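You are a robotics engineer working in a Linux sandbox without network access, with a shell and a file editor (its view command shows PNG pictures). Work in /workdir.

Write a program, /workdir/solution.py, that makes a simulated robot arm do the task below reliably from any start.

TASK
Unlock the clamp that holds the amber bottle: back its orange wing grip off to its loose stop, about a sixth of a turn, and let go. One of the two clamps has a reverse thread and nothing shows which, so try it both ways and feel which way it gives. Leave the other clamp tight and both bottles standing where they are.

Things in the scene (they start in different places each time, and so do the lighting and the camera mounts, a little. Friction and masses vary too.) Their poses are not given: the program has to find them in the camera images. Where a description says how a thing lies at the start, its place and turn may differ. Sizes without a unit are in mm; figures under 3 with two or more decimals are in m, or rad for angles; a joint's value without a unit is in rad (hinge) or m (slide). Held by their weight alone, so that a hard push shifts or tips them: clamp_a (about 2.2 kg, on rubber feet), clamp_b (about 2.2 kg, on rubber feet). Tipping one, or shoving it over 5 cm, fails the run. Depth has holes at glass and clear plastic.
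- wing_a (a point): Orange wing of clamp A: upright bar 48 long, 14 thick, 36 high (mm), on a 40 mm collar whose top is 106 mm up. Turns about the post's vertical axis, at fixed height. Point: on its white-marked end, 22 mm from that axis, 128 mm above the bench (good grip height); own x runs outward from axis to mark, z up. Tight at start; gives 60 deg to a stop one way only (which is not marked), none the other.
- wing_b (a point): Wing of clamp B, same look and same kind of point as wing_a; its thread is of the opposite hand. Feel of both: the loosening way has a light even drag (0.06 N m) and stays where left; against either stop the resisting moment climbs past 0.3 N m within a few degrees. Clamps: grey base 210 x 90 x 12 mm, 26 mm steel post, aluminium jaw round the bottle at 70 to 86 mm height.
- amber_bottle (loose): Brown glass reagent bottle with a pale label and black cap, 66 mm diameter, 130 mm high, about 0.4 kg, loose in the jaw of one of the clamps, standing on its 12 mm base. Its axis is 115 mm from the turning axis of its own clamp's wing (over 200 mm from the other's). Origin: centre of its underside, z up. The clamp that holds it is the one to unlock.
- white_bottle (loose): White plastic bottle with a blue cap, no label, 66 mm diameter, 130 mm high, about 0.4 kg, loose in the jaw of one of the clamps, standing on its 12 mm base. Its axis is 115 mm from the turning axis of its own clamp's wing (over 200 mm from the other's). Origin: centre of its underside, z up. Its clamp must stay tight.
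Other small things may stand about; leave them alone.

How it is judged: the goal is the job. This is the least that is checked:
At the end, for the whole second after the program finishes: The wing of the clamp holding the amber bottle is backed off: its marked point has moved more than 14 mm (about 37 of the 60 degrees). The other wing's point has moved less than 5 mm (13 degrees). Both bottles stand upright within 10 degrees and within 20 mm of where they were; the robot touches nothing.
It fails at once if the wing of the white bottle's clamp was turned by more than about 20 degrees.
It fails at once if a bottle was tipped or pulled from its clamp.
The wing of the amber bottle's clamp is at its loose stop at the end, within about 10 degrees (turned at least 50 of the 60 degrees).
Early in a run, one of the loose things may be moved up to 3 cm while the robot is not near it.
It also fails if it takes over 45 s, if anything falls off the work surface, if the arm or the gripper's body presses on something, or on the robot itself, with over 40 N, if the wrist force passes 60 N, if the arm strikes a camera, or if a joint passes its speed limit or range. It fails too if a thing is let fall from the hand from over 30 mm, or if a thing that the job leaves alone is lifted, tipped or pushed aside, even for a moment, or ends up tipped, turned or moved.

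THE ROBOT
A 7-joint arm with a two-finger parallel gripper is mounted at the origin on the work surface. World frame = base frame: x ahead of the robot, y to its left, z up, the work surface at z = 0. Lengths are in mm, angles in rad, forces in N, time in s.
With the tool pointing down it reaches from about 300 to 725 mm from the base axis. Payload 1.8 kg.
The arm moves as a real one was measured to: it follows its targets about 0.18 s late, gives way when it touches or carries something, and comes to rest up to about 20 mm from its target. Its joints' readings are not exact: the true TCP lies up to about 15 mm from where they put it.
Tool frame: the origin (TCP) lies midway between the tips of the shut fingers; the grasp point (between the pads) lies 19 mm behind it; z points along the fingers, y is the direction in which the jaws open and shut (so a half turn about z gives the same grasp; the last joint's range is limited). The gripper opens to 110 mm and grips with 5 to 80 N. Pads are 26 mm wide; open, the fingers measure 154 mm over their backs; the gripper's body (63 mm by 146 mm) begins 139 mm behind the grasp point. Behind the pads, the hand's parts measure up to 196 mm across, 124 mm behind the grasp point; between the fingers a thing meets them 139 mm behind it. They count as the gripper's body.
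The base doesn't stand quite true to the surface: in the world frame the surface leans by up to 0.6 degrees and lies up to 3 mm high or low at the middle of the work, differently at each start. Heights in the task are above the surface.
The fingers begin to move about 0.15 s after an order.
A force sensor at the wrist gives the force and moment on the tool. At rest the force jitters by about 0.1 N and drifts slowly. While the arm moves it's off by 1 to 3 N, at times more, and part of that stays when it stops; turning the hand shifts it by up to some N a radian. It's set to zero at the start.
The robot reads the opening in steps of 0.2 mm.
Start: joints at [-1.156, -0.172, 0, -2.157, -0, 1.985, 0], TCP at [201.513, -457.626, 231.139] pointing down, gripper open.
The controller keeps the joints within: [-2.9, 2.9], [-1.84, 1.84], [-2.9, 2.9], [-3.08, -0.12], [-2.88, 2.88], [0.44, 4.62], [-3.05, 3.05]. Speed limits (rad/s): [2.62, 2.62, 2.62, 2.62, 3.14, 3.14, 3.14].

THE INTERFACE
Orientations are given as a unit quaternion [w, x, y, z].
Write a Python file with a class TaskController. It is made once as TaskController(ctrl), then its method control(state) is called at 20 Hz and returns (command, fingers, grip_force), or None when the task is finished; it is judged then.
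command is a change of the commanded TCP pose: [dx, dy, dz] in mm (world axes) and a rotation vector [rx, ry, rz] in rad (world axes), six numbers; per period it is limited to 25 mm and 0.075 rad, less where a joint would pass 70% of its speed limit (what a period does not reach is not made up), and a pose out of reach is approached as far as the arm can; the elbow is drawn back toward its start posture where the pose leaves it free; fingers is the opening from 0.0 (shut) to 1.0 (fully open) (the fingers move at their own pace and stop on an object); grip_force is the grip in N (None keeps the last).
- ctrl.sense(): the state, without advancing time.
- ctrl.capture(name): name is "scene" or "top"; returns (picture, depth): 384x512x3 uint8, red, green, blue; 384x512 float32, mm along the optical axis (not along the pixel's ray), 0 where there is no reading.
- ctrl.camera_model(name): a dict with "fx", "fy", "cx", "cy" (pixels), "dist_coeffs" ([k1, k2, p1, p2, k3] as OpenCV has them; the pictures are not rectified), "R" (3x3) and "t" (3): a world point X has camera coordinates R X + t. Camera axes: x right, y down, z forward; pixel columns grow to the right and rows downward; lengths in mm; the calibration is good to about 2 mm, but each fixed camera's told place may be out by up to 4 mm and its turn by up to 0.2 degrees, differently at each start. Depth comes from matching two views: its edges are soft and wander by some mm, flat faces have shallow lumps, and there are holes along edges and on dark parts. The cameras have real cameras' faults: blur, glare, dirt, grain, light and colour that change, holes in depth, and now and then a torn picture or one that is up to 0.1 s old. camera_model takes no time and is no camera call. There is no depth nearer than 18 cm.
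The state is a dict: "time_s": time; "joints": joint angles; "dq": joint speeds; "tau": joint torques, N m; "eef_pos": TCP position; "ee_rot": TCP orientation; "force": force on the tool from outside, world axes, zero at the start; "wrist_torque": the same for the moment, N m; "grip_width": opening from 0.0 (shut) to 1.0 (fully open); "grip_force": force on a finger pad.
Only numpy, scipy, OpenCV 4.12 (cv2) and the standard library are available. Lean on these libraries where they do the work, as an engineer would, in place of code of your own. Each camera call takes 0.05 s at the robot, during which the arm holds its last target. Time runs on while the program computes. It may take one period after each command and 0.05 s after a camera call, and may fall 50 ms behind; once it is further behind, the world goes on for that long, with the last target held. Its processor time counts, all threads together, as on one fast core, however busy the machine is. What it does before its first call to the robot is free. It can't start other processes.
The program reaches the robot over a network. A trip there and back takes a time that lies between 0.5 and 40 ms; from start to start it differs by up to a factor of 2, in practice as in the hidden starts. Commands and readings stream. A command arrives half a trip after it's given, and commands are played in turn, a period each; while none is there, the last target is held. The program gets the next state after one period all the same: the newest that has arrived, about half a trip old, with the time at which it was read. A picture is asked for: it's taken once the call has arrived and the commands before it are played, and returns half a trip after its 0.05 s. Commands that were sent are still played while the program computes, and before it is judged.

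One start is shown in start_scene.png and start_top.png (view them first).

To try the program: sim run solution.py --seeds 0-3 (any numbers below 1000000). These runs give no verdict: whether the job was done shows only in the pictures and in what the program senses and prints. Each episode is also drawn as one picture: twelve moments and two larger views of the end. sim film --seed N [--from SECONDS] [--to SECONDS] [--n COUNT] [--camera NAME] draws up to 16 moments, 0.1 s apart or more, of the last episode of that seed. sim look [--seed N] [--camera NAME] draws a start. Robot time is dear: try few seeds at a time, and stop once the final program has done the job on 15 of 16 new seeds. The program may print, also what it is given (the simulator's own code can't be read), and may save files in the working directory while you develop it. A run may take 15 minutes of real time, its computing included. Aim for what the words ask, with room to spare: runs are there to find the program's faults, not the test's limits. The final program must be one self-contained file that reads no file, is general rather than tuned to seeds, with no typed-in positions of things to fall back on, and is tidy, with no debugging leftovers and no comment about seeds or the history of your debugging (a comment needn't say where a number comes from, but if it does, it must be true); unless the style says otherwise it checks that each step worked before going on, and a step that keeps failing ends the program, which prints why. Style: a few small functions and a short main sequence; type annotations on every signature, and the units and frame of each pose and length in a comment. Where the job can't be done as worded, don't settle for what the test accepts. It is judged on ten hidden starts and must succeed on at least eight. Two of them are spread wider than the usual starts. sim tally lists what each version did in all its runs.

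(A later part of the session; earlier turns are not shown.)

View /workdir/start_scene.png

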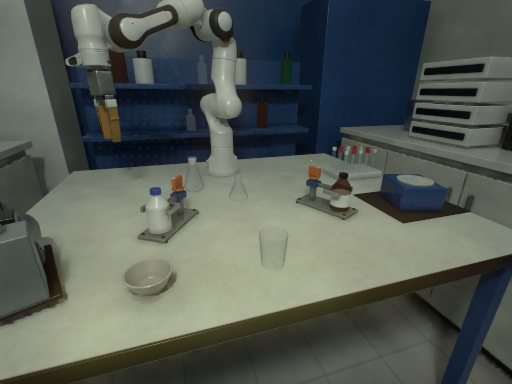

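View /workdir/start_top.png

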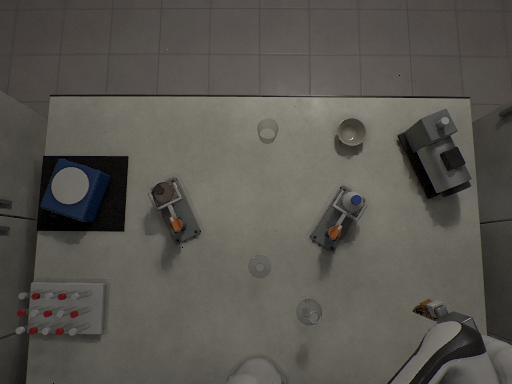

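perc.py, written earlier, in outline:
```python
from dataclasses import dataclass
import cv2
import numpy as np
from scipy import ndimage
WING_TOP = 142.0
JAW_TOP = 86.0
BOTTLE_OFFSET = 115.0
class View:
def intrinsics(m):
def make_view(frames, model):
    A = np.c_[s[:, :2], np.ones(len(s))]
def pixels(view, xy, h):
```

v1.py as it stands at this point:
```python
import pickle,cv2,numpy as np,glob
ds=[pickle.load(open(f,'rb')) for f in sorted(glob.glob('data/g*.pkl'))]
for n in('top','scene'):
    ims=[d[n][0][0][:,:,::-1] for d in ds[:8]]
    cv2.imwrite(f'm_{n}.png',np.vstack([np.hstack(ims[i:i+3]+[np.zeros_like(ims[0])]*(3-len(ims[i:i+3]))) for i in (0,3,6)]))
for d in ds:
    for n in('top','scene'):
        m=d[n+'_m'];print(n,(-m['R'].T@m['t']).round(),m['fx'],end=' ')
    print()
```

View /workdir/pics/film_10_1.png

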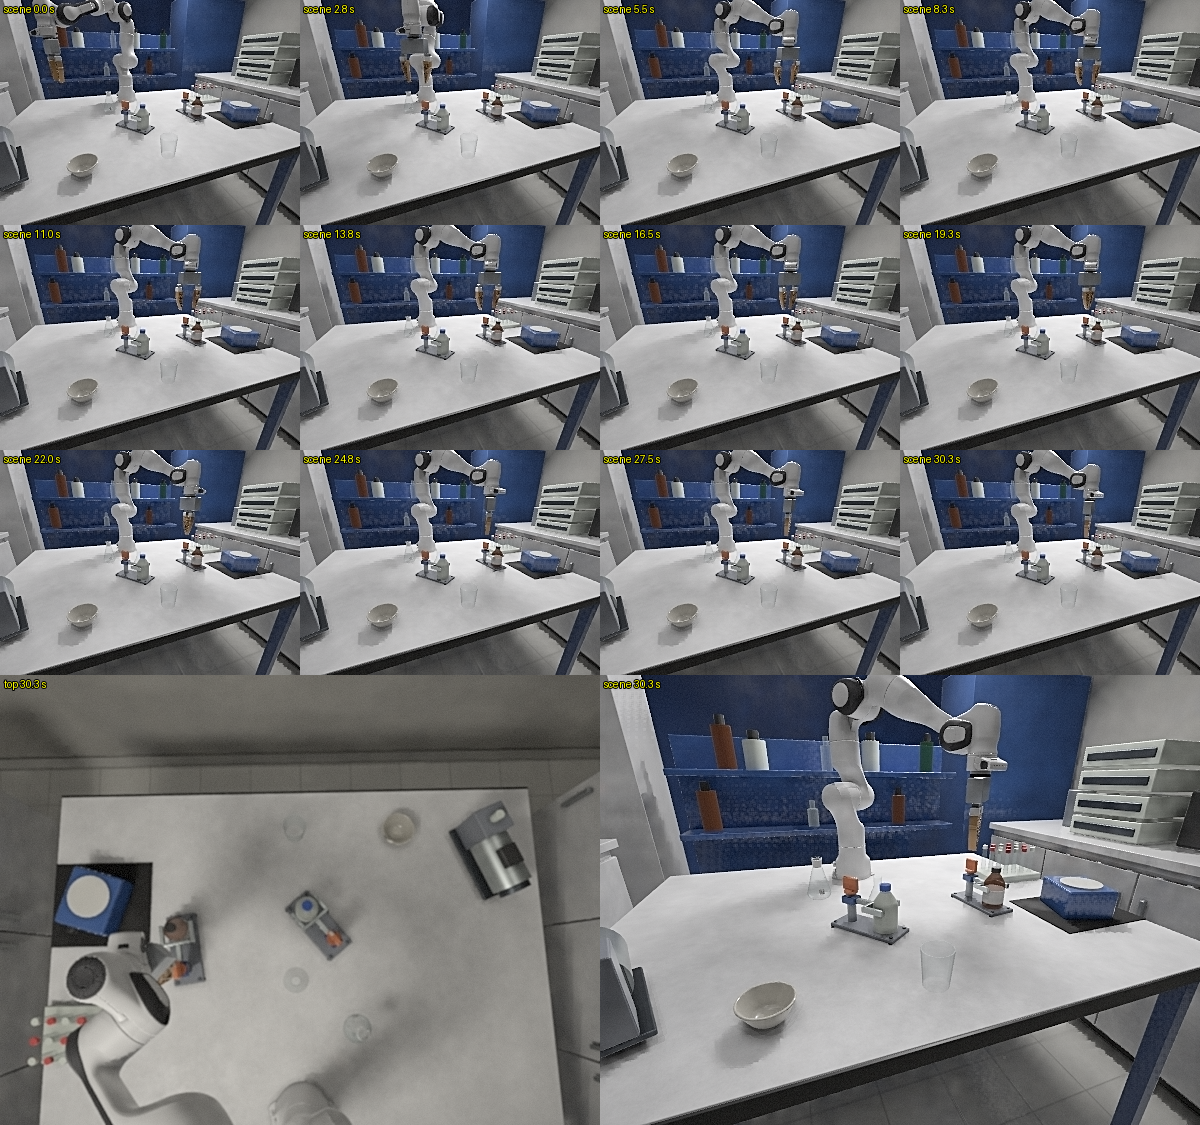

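```bash
cd /workdir; cat > t3.py <<'E'
import pickle,glob
from perc import *
rows=[]
for f in sorted(glob.glob('data/e1*')):
    log,pics=pickle.load(open(f,'rb'))
    for cam in('scene','top'):
        row=[]
        for n in('hover','shut','rot'):
            st,d=pics[n];V=make_view(*d[cam]);V.bench=np.zeros(3)
            v,u=pixels(V,st['eef_pos'][None,:2],st['eef_pos'][2])[:,0]
            u0,v0=int(u)-40,int(v)-40
            a=cv2.resize(V.colour[v0:v0+80,u0:u0+80,::-1].astype(np.uint8),None,fx=5,fy=5,interpolation=cv2.INTER_CUBIC)
            cv2.circle(a,(int((u-u0+.5)*5),int((v-v0+.5)*5)),3,(0,255,0),-1);row.append(a)
            if cam=='scene' and n!='hover':
                p=V.points.reshape(-1,3)-st['eef_pos'];k=(np.hypot(p[:,0],p[:,1])<45)&(p[:,2]>-25)&(p[:,2]<35);print(f,n,np.median(p[k],0),np.percentile(p[k,2],2))
        rows.append(np.hstack(row))
cv2.imwrite('z1.png',np.vstack(rows))
E
python3 t3.py
```

View /workdir/z1.png

```text
data/e1_392.pkl shut [ 8.27226156  8.64767387 19.58753434] -3.804661344323405
data/e1_392.pkl rot [ 9.27209074 10.72033366 19.80088115] -4.1567542045546135
data/e1_396.pkl shut [-1.18474915 -2.38323577 21.13653244] -5.2186012844696945
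data/e1_396.pkl rot [-3.31836325 -4.3158803  21.50267045] -2.8215395692806076
```

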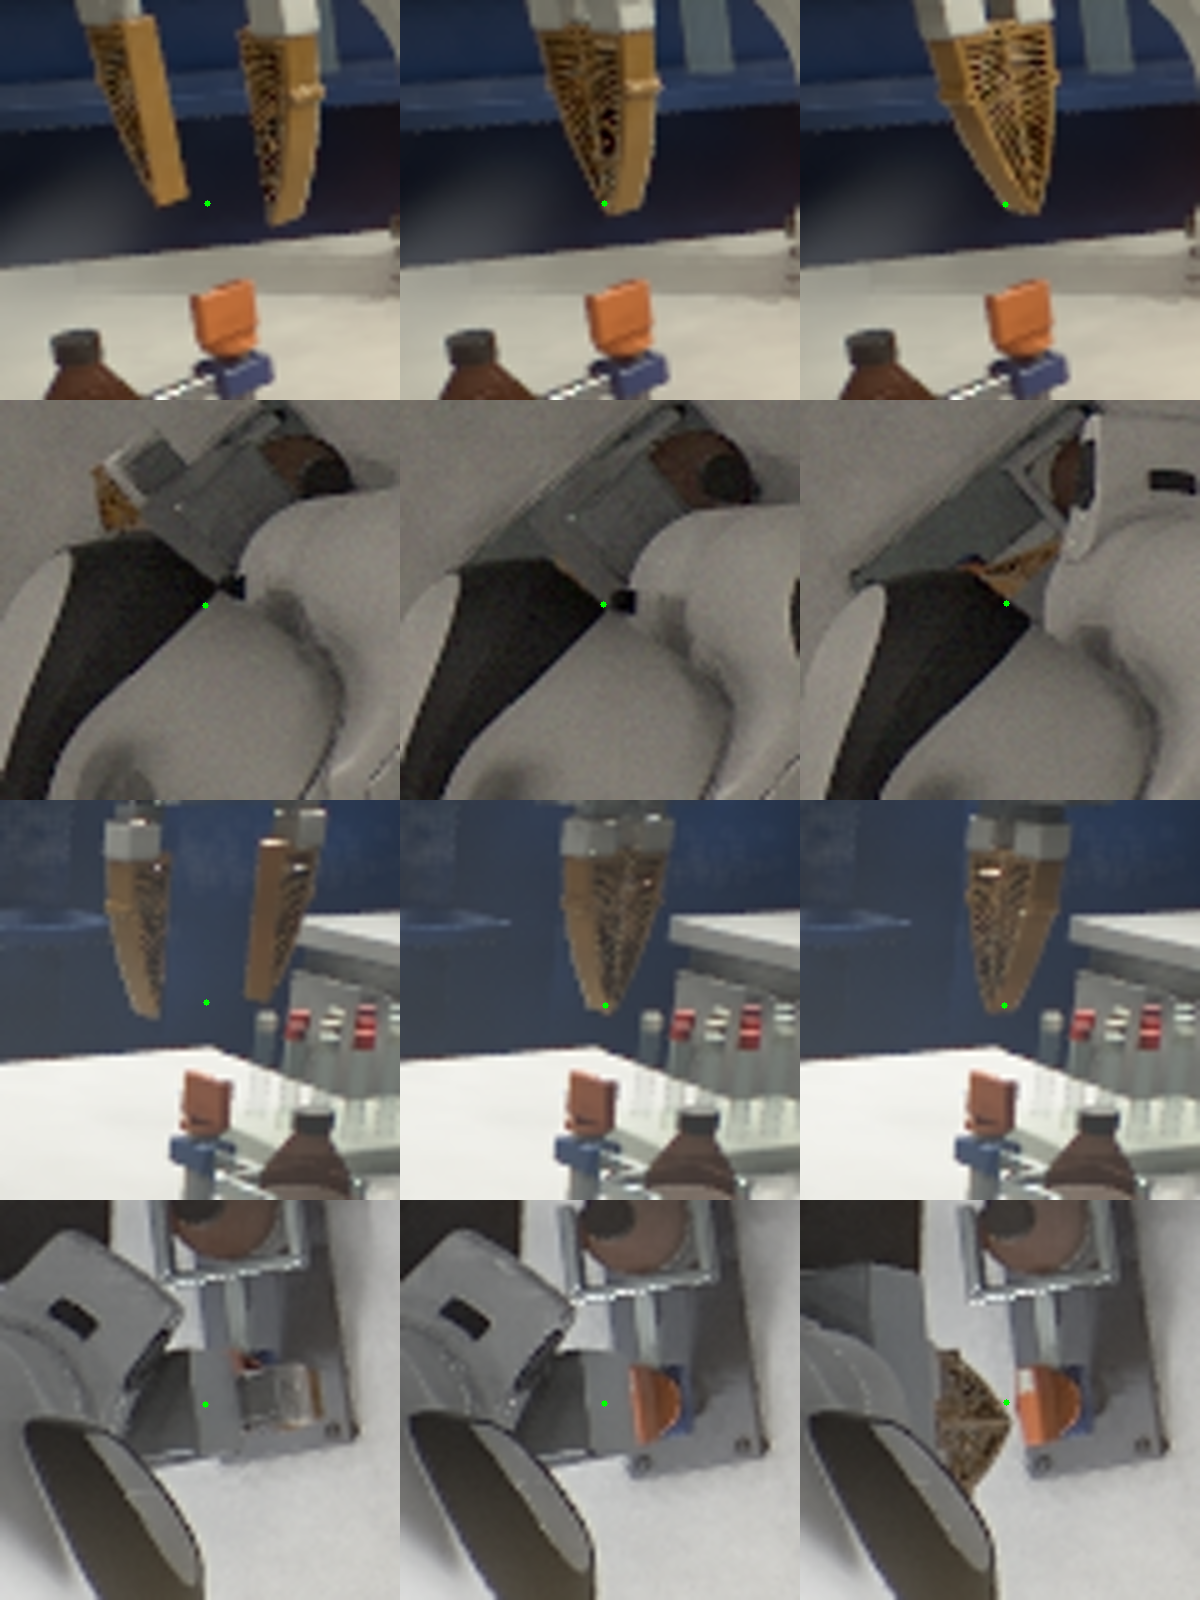

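```bash
cd /workdir; cat > solution.py <<'E'
"""Back off the wing of the clamp that holds the amber bottle.

The top camera finds the wing, the fingers find its axis by touch, and the wrist
moment tells which way it gives and where its stops are.

Units: mm, rad, N, N m, s. Positions are in the world frame (robot base, z up); a
"height" is above the bench; a "yaw" is a direction's angle about world z, from x.
The hand always points down; its yaw is that of tool x, so the jaws shut across it.
"""
from dataclasses import dataclass
from typing import Any, Callable, Generator, Optional

import cv2
import numpy as np
from scipy import ndimage
from scipy.spatial.transform import Rotation

Command = tuple[np.ndarray, float, float]  # TCP change (mm, rad; world), opening 0..1, grip N
Steps = Generator[Command, None, Any]      # an action: yields one command per period

# The clamp, mm.
WING_LENGTH, WING_THICKNESS = 48.0, 14.0
WING_TOP, COLLAR_TOP = 142.0, 106.0        # heights; the bottle caps are level with WING_TOP
BOTTLE_OFFSET = 115.0                      # wing axis to bottle axis, horizontal
WING_TRAVEL = np.radians(60)               # stop to stop

# The robot.
PERIOD = 0.05                              # s
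MAX_OPENING = 110.0                        # mm between the pads
REACH = (280.0, 760.0)                     # mm from the base axis within which wings are sought
LAST_RETRY = 20.0                          # s; a later attempt could not end in time

# The approach, mm.
TRAVEL_HEIGHT = 230.0                      # TCP height, clear of bottles and glassware
HOVER_HEIGHT = 175.0                       # TCP height just above the wing
PROBE_HEIGHT = 124.0                       # TCP height halfway down the wing
TIP_CLEARANCE = 6.0                        # fingertips above the collar while turning
WIDE_OPENING = 96.0                        # between the pads; clears the wing at any yaw

# Touch.
PROBE_GRIP, TURN_GRIP = 5.0, 20.0          # N
TOUCH_FORCE = 0.7                          # N, sideways, arm at rest
LANDING_FORCE = 2.5                        # N, upward, arm creeping
BUMP_FORCE = 7.0                           # N, any way, arm moving
STOP_MOMENT = 0.22                         # N m; the free way drags with 0.06
TURN_SPEED = np.radians(15)                # rad/s
TRIAL_TURN = np.radians(15)                # free travel that shows the wing gives


class StepFailed(Exception):
    """A step's check failed; the message says why."""


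def heading(yaw: float) -> np.ndarray:
    """Horizontal unit vector (world) of a yaw."""
    return np.array([np.cos(yaw), np.sin(yaw), 0.0])


def yaw_of(vector: np.ndarray) -> float:
    """Yaw of a world vector."""
    return float(np.arctan2(vector[1], vector[0]))


def fold(angle: float) -> float:
    """The angle modulo a half turn, within +-pi/2."""
    return (angle + np.pi / 2) % np.pi - np.pi / 2


# ------------------------------------------------------------------ seeing

@dataclass
class Top:
    """The top of something as high as a wing: a wing, a bottle cap or clutter."""
    foot: np.ndarray   # mm, world: the point of the bench below its centre
    length: float      # mm, horizontal
    width: float       # mm, horizontal
    yaw: float         # of its length, modulo a half turn
    warmth: float      # (red - blue) / (red + green + blue), the bench taken as grey


@dataclass
class Clamp:
    """A wing and the cap of the bottle in its jaw."""
    wing: Top
    cap: Top

    def wing_turn(self) -> float:
        """Angle from the wing-to-bottle line to the wing's bar."""
        return fold(self.wing.yaw - yaw_of(self.cap.foot - self.wing.foot))

    def bar_yaw(self) -> float:
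        """Yaw of the bar; the line to the bottle is the finer measure while they agree."""
        turn = self.wing_turn()
        return self.wing.yaw - (turn if abs(turn) < np.radians(12) else 0.0)


def capture_cloud(ctrl: Any) -> tuple[np.ndarray, np.ndarray]:
    """Median of a few top pictures: colours and points (mm, world; NaN in holes) by pixel."""
    pictures, depths = zip(*(ctrl.capture("top") for _ in range(5)))
    depth = np.ma.median(np.ma.masked_equal(depths, 0), axis=0).filled(np.nan)
    model = ctrl.camera_model("top")
    matrix = np.array([[model["fx"], 0, model["cx"]], [0, model["fy"], model["cy"]], [0, 0, 1]])
    pixels = np.dstack(np.indices(depth.shape, dtype=np.float32)[::-1]).reshape(-1, 1, 2)
    rays = cv2.undistortPoints(pixels, matrix, np.asarray(model["dist_coeffs"]))
    rays = np.dstack([rays.reshape(*depth.shape, 2), np.ones_like(depth)])
    return np.median(pictures, axis=0), (rays * depth[..., None] - model["t"]) @ model["R"]


def heights_above_bench(points: np.ndarray) -> np.ndarray:
    """Heights (mm) of points (mm, world) above the plane fitted to the bench among them."""
    sample = points[::4, ::4].reshape(-1, 3)
    sample = sample[np.hypot(sample[:, 0], sample[:, 1]) < REACH[1]]
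    design = np.c_[sample[:, :2], np.ones(len(sample))]
    plane = np.zeros(3)
    for tolerance in (30.0, 12.0, 6.0):
        inliers = np.abs(sample[:, 2] - design @ plane) < tolerance
        plane = np.linalg.lstsq(design[inliers], sample[inliers, 2], rcond=None)[0]
    return points[..., 2] - points[..., :2] @ plane[:2] - plane[2]


def find_tops(colours: np.ndarray, points: np.ndarray) -> list[Top]:
    """Every patch of points (mm, world) that is about level with a wing's top."""
    heights = heights_above_bench(points)
    grey = np.median(colours[np.abs(heights) < 5], axis=0)
    labels, _ = ndimage.label(np.abs(heights - WING_TOP) < 18)
    tops = []
    for patch in ndimage.value_indices(labels, ignore_value=0).values():
        if len(patch[0]) < 20:
            continue
        foot = points[patch].mean(axis=0) - [0, 0, heights[patch].mean()]
        variances, axes = np.linalg.eigh(np.cov(points[patch][:, :2].T))
        width, length = np.sqrt(12 * variances)
        colour = np.median(colours[patch], axis=0) / grey
        tops.append(Top(foot, length, width, yaw_of(axes[:, 1]), (colour[0] - colour[2]) / colour.sum()))
    return tops


def find_clamps(ctrl: Any) -> list[Clamp]:
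    """The clamps in view: each an orange bar with a round cap a jaw's length from it."""
    tops = find_tops(*capture_cloud(ctrl))
    wings = [t for t in tops if t.warmth > 0.06 and 27 < t.length < 60 and t.width < 0.6 * t.length
             and REACH[0] < np.hypot(*t.foot[:2]) < REACH[1]]
    caps = [t for t in tops if 18 < t.length < 42 and t.width >= 0.6 * t.length]
    clamps = []
    for wing in sorted(wings, key=lambda t: -t.warmth):
        misfits = [abs(np.linalg.norm(cap.foot - wing.foot) - BOTTLE_OFFSET) for cap in caps]
        if misfits and min(misfits) < 35:
            clamps.append(Clamp(wing, caps[int(np.argmin(misfits))]))
    return clamps[:2]


def find_amber_clamp(ctrl: Any) -> Clamp:
    """Of the two clamps, the one whose bottle has the black cap and not the blue one."""
    for _ in range(3):
        clamps = sorted(find_clamps(ctrl), key=lambda c: c.cap.warmth)
        if len(clamps) == 2 and clamps[1].cap.warmth - clamps[0].cap.warmth > 0.06:
            return clamps[1]
    raise StepFailed("cannot make out two clamps, one with a blue cap and one with a black cap")


def find_again(ctrl: Any, known: Clamp) -> Clamp:
    """A fresh look at a clamp seen before."""
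    for _ in range(3):
        for clamp in find_clamps(ctrl):
            if np.linalg.norm(clamp.wing.foot - known.wing.foot) < 60:
                return clamp
    raise StepFailed("lost sight of the amber bottle's clamp")


# ------------------------------------------------------------------ moving

def pointing_down(yaw: float) -> Rotation:
    """Tool orientation (world) with the fingers down and tool x at a yaw."""
    return Rotation.from_euler("xz", [np.pi, yaw])


class Arm:
    """The latest readings, and the pose, opening and grip the hand is meant to have."""

    def __init__(self, state: dict) -> None:
        self.state = state
        self.goal = self.position()   # mm, world: where the TCP should read
        self.goal_yaw = yaw_of(self.orientation().apply([1, 0, 0]))
        self.opening = MAX_OPENING    # mm between the pads
        self.grip = PROBE_GRIP        # N

    def position(self) -> np.ndarray:
        """TCP as the joints read it, mm, world."""
        return np.array(self.state["eef_pos"], dtype=float)

    def orientation(self) -> Rotation:
        """Tool orientation as the joints read it, world."""
        return Rotation.from_quat(self.state["ee_rot"], scalar_first=True)

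    def rotation_error(self) -> np.ndarray:
        """Rotation vector (world) from the hand's orientation to its goal."""
        return (pointing_down(self.goal_yaw) * self.orientation().inv()).as_rotvec()

    def yaw(self) -> float:
        """The hand's yaw, in the same turn as goal_yaw."""
        return self.goal_yaw - self.rotation_error()[2]

    def width(self) -> float:
        """Gap between the pads, mm."""
        return self.state["grip_width"] * MAX_OPENING

    def wrench(self) -> np.ndarray:
        """Force (N) and moment (N m) on the tool, world axes."""
        return np.r_[self.state["force"], self.state["wrist_torque"]]

    def send(self, change: np.ndarray) -> Steps:
        """One period: change the commanded pose (mm, rad; world) and leave the goal as it is."""
        yield change, self.opening / MAX_OPENING, self.grip

    def advance(self, shift: np.ndarray, turn: float = 0.0) -> Steps:
        """One period: shift (mm, world) and turn (yaw) both the goal and the commanded pose."""
        self.goal = self.goal + shift
        self.goal_yaw += turn
        yield from self.send(np.r_[shift, 0.0, 0.0, turn])


def rest(arm: Arm, seconds: float) -> Steps:
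    """Hold still; returns the mean wrench of the last three periods."""
    wrenches = []
    for _ in range(round(seconds / PERIOD)):
        yield from arm.send(np.zeros(6))
        wrenches.append(arm.wrench())
    return np.mean(wrenches[-3:], axis=0)


def move(arm: Arm, target: np.ndarray, yaw: float, speed: float = 350.0, guarded: bool = True) -> Steps:
    """Ease to a TCP target (mm, world) and yaw, arcing round the base; speed is the mean, mm/s."""
    start, end = (np.array([np.hypot(*p[:2]), yaw_of(p), p[2], a])
                  for p, a in ((arm.goal, arm.goal_yaw), (target, yaw)))
    seconds = max(0.2, np.linalg.norm(target - arm.goal) / speed, abs(yaw - arm.goal_yaw) / 0.95)
    unloaded = arm.wrench()[:3]
    for u in np.linspace(0, 1, int(np.ceil(seconds / PERIOD)) + 1)[1:]:
        radius, azimuth, z, angle = start + (end - start) * u * u * (3 - 2 * u)
        yield from arm.advance(radius * heading(azimuth) + [0, 0, z] - arm.goal, angle - arm.goal_yaw)
        if guarded and np.linalg.norm(arm.wrench()[:3] - unloaded) > BUMP_FORCE:
            yield from arm.advance(np.clip(arm.position() - arm.goal, -14, 14))
            raise StepFailed("the hand bumped into something")


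def settle(arm: Arm, tolerance: float) -> Steps:
    """Trim out the arm's sag and stiction until it is within tolerance (mm) of its goal."""
    yield from rest(arm, 0.35)
    for _ in range(round(1.5 / PERIOD)):
        error, twist = arm.goal - arm.position(), arm.rotation_error()
        if np.linalg.norm(error) < tolerance and np.linalg.norm(twist) < 0.012:
            return
        yield from arm.send(0.12 * np.r_[error, twist])
    if np.linalg.norm(arm.goal - arm.position()) > 5:
        raise StepFailed("the arm does not reach its goal")


def stand_aside(arm: Arm, clamp: Clamp) -> Steps:
    """Wait at travel height to the right of a clamp, where the top camera sees past the arm."""
    aside = 420.0 * heading(yaw_of(clamp.wing.foot) - np.radians(35)) + [0, 0, TRAVEL_HEIGHT]
    yield from move(arm, aside, grasp_yaw(clamp), guarded=False)
    yield from rest(arm, 0.2)


def grasp_yaw(clamp: Clamp) -> float:
    """The hand yaw along the bar that keeps the last joint nearest the middle of its range."""
    azimuth = yaw_of(clamp.wing.foot)
    return azimuth + fold(clamp.bar_yaw() - azimuth)


# ------------------------------------------------------------------ feeling

def straddle(arm: Arm, clamp: Clamp) -> Steps:
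    """Lower the open fingers on either side of the wing."""
    foot, yaw = clamp.wing.foot, grasp_yaw(clamp)
    arm.opening = WIDE_OPENING
    yield from move(arm, foot + [0, 0, TRAVEL_HEIGHT - 20], yaw, guarded=False)
    yield from move(arm, foot + [0, 0, HOVER_HEIGHT], yaw, speed=100, guarded=False)
    yield from settle(arm, 3.0)
    yield from move(arm, foot + [0, 0, PROBE_HEIGHT], yaw, speed=55)
    yield from rest(arm, 0.2)


def feel_middle(arm: Arm, size: float, start: float) -> Steps:
    """Creep the jaws shut from the opening start (mm) until one pad meets a thing size mm wide.

    Returns the TCP reading (mm, world) that would have the thing midway between the pads.
    """
    arm.opening = start
    unloaded = yield from rest(arm, 0.45)
    jaw_axis = heading(arm.yaw() + np.pi / 2)
    while arm.width() > size - 4:
        arm.opening = max(arm.opening - 1.1, 0.0)
        yield from rest(arm, PERIOD)
        push = (arm.wrench() - unloaded)[:3] @ jaw_axis
        if abs(push) > TOUCH_FORCE or arm.state["grip_force"] > 2.0:
            offset = np.sign(push) * max(arm.width() - size, 0.0) / 2
            arm.opening = arm.width() + 10
            return arm.goal + jaw_axis * ((arm.position() - arm.goal) @ jaw_axis + offset)
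        if arm.opening == 0.0:
            break
    raise StepFailed("the fingers did not meet the wing")


def feel_collar(arm: Arm) -> Steps:
    """Creep down beside the bar until the fingertips land; returns the TCP's z reading, mm."""
    arm.opening = WING_THICKNESS + 10
    unloaded = yield from rest(arm, 0.3)
    lowest = arm.goal[2] - (PROBE_HEIGHT - COLLAR_TOP) - 25
    while arm.goal[2] > lowest:
        yield from arm.advance(np.array([0, 0, -14.0 * PERIOD]))
        if arm.wrench()[2] - unloaded[2] > LANDING_FORCE:
            return arm.position()[2]
    raise StepFailed("the fingertips did not meet the wing's collar")


def centre_on_wing(arm: Arm) -> Steps:
    """Bring the hand's axis onto the wing's by touch: across the bar, in height, then along it."""
    yaw = arm.goal_yaw
    centre = yield from feel_middle(arm, WING_THICKNESS, start=60.0)
    yield from move(arm, centre, yaw, speed=40)
    yield from settle(arm, 2.0)
    centre[2] = (yield from feel_collar(arm)) + TIP_CLEARANCE
    yield from move(arm, centre + [0, 0, 4], yaw, speed=60, guarded=False)
    arm.opening = WIDE_OPENING
    yield from rest(arm, 0.3)
    yield from move(arm, arm.goal, yaw + np.copysign(np.pi / 2, yaw_of(centre) - yaw))
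    yield from rest(arm, 0.1)
    centre[:2] = (yield from feel_middle(arm, WING_LENGTH, start=WIDE_OPENING - 6))[:2]
    arm.opening = WIDE_OPENING
    yield from rest(arm, 0.15)
    yield from move(arm, centre, yaw)
    arm.opening = WING_THICKNESS + 16
    yield from settle(arm, 1.2)


def give_way(arm: Arm, unloaded: np.ndarray) -> np.ndarray:
    """The shift (mm, world) for one period that eases any force beyond the sensor's drift."""
    force = (arm.wrench() - unloaded)[:3]
    return np.clip(0.15 * (force - np.clip(force, -0.8, 0.8)), -0.8, 0.8)


def grip_wing(arm: Arm) -> Steps:
    """Shut gently on the bar, then firmly; returns the wrench of the empty hand."""
    unloaded = yield from rest(arm, 0.2)
    while arm.opening > WING_THICKNESS - 6:
        arm.opening -= 1.5
        yield from arm.advance(give_way(arm, unloaded))
    arm.opening = 0.0
    for arm.grip in np.linspace(PROBE_GRIP, TURN_GRIP, 10):
        yield from arm.advance(give_way(arm, unloaded))
    if abs(arm.width() - WING_THICKNESS) > 4:
        raise StepFailed(f"gripped something {arm.width():.0f} mm thick, not the wing")
    return unloaded


def turn_until_stop(arm: Arm, unloaded: np.ndarray, way: int, limit: float) -> Steps:
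    """Turn the held wing one way (+1: anticlockwise from above) by at most limit.

    Returns the hand's yaw where a stop resisted, or None if none did.
    """
    start = arm.yaw()
    for _ in range(round((limit / TURN_SPEED + 1.0) / PERIOD)):
        yield from arm.advance(give_way(arm, unloaded), way * TURN_SPEED * PERIOD)
        if -way * (arm.wrench() - unloaded)[5] > STOP_MOMENT:
            stop = arm.yaw()
            yield from arm.advance(np.zeros(3), np.clip(stop - arm.goal_yaw, -0.07, 0.07))
            return stop
        if way * (arm.yaw() - start) > limit:
            break
    return None


def loosen(arm: Arm, unloaded: np.ndarray) -> Steps:
    """Try the held wing both ways, then run it from its tight stop to its loose one."""
    way = 1
    tight = yield from turn_until_stop(arm, unloaded, -way, TRIAL_TURN)
    if tight is None:
        way = -1
        tight = yield from turn_until_stop(arm, unloaded, -way, WING_TRAVEL + 2 * TRIAL_TURN)
    if tight is None:
        raise StepFailed("felt no tight stop")
    loose = yield from turn_until_stop(arm, unloaded, way, WING_TRAVEL + 2 * TRIAL_TURN)
    if loose is None:
        raise StepFailed("felt no loose stop")
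    travel = np.degrees(abs(loose - tight))
    if travel < np.degrees(WING_TRAVEL) - 5:
        raise StepFailed(f"the wing stopped after only {travel:.0f} degrees")
    print(f"The wing gave {'anti' if way > 0 else ''}clockwise; the hand turned {travel:.0f} degrees stop to stop.")


def let_go(arm: Arm) -> Steps:
    """Open the fingers and lift them straight up to travel height."""
    yield from rest(arm, 0.3)
    arm.opening, arm.grip = max(arm.width(), 60.0), PROBE_GRIP
    yield from rest(arm, 0.4)
    yield from move(arm, np.r_[arm.goal[:2], TRAVEL_HEIGHT], arm.goal_yaw, speed=130, guarded=False)


# ------------------------------------------------------------------ the job

def unlock(ctrl: Any, arm: Arm) -> Steps:
    """The main sequence."""
    clamp = find_amber_clamp(ctrl)
    yield from stand_aside(arm, clamp)
    while True:
        clamp = find_again(ctrl, clamp)
        try:
            yield from straddle(arm, clamp)
            yield from centre_on_wing(arm)
            unloaded = yield from grip_wing(arm)
            yield from loosen(arm, unloaded)
            break
        except StepFailed as failure:
            yield from let_go(arm)
            if arm.state["time_s"] > LAST_RETRY:
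                raise
            print(f"Trying again: {failure}.")
            yield from stand_aside(arm, clamp)
    yield from let_go(arm)
    yield from stand_aside(arm, clamp)
    turned = np.degrees(abs(find_again(ctrl, clamp).wing_turn()))
    if turned < 45:
        raise StepFailed(f"the camera sees the wing turned by only {turned:.0f} degrees")
    print(f"Unlocked; the camera sees the wing turned by {turned:.0f} degrees.")


class TaskController:
    """Plays the main sequence, one command a period."""

    def __init__(self, ctrl: Any) -> None:
        self.arm = Arm(ctrl.sense())
        self.steps = unlock(ctrl, self.arm)

    def control(self, state: dict) -> Optional[Command]:
        self.arm.state = state
        try:
            return next(self.steps, None)
        except StepFailed as failure:
            print(f"Gave up: {failure}.")
            return None
E
cat > devtail.py <<'E'

import pickle as _pk
_Base=TaskController
class _Ctrl:
    def __init__(s,c): s.c=c; s.pics=[]
    def sense(s): return s.c.sense()
    def camera_model(s,n): return s.c.camera_model(n)
    def capture(s,n):
        r=s.c.capture(n); s.pics.append(r); return r
class TaskController(_Base):
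    def __init__(s,c):
        s.c=_Ctrl(c); super().__init__(s.c); s.log=[]
    def control(s,st):
        r=super().control(st); g=s.steps; names=[]
        while g is not None and g.gi_frame is not None: names.append(g.gi_code.co_name); g=g.gi_yieldfrom
        s.log.append(dict(st,goal=s.arm.goal.copy(),gy=s.arm.goal_yaw,yaw=s.arm.yaw(),op=s.arm.opening,tag='/'.join(n for n in names[1:] if n not in('send','advance'))))
        if r is None:
            m=s.c.camera_model('top'); n='r_%d'%(abs(m['t'][0]*1e3+m['t'][1]*1e3)%1e5); print(n)
            _pk.dump((s.log,s.c.pics,m),open('/workdir/data/%s.pkl'%n,'wb'))
        return r
E
cat > t4.py <<'E'
import pickle,glob,numpy as np,solution as S
class C:
    def __init__(s,p,m): s.p=p;s.m=m;s.i=-1
    def capture(s,n): s.i+=1; return s.p[s.i%len(s.p)]
    def camera_model(s,n): return s.m
if __name__=='__main__':
  for f in sorted(glob.glob('data/g*.pkl')):
    d=pickle.load(open(f,'rb'));c=S.find_amber_clamp(C(d['top'],d['top_m']));print(f,c.wing.foot.round(),np.degrees([S.grasp_yaw(c),c.wing_turn()]).round(1))
E
cat > t5.py <<'E'
import pickle,sys,numpy as np
np.set_printoptions(precision=2,suppress=True,linewidth=220,sign=' ')
log,pics,m=pickle.load(open('data/'+sys.argv[1]+'.pkl','rb'))
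a,b=(float(sys.argv[3]),float(sys.argv[4])) if len(sys.argv)>3 else (0,99)
for l in log[::int(sys.argv[2])]:
  if a<=l['time_s']<=b:
    print('%5.2f %-18s'%(l['time_s'],l['tag'][-18:]),*['%.1f'%x for x in l['eef_pos']],'e',*['%.1f'%x for x in l['goal']-l['eef_pos']],'y %.1f %.1f'%tuple(np.degrees([l['gy'],l['yaw']])),'F',*['%.1f'%x for x in l['force']],'M',*['%.2f'%x for x in l['wrist_torque']],'w %.1f %.1f g %.1f'%(l['op'],l['grip_width']*110,l['grip_force']))
E
python3 t4.py && cat solution.py devtail.py > dev.py && sim run dev.py --seeds 2
```

```text
data/g000.pkl [511. -99.  -2.] [3.4 2.5]
data/g001.pkl [397. 334.   3.] [ 9.4 -4.3]
data/g002.pkl [ 393. -242.   -1.] [-49.3  -2.8]
data/g003.pkl [590. 219.   7.] [-30.3   2.7]
data/g004.pkl [ 489. -261.    5.] [-24.8  -2.1]
data/g005.pkl [ 520. -199.    2.] [-7.2  2.2]
data/g006.pkl [ 470. -205.   -8.] [-27.2   1.8]
data/g007.pkl [ 509. -153.    2.] [-27.3   3.3]
seed 2: ran (28.63 s, 0.24 s of it while the program computed)
  peaks (forces smoothed over 0.04 s; joint_speed as a share of its limit): {'wrist_N': 5.67, 'joint_speed': 0.44}
  printed:
    The wing gave anticlockwise; the hand turned 64 degrees stop to stop.
    Unlocked; the camera sees the wing turned by 58 degrees.
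    r_72775
seed 2 drawn, picture: /workdir/pics/film_11_2.png
1 run
```

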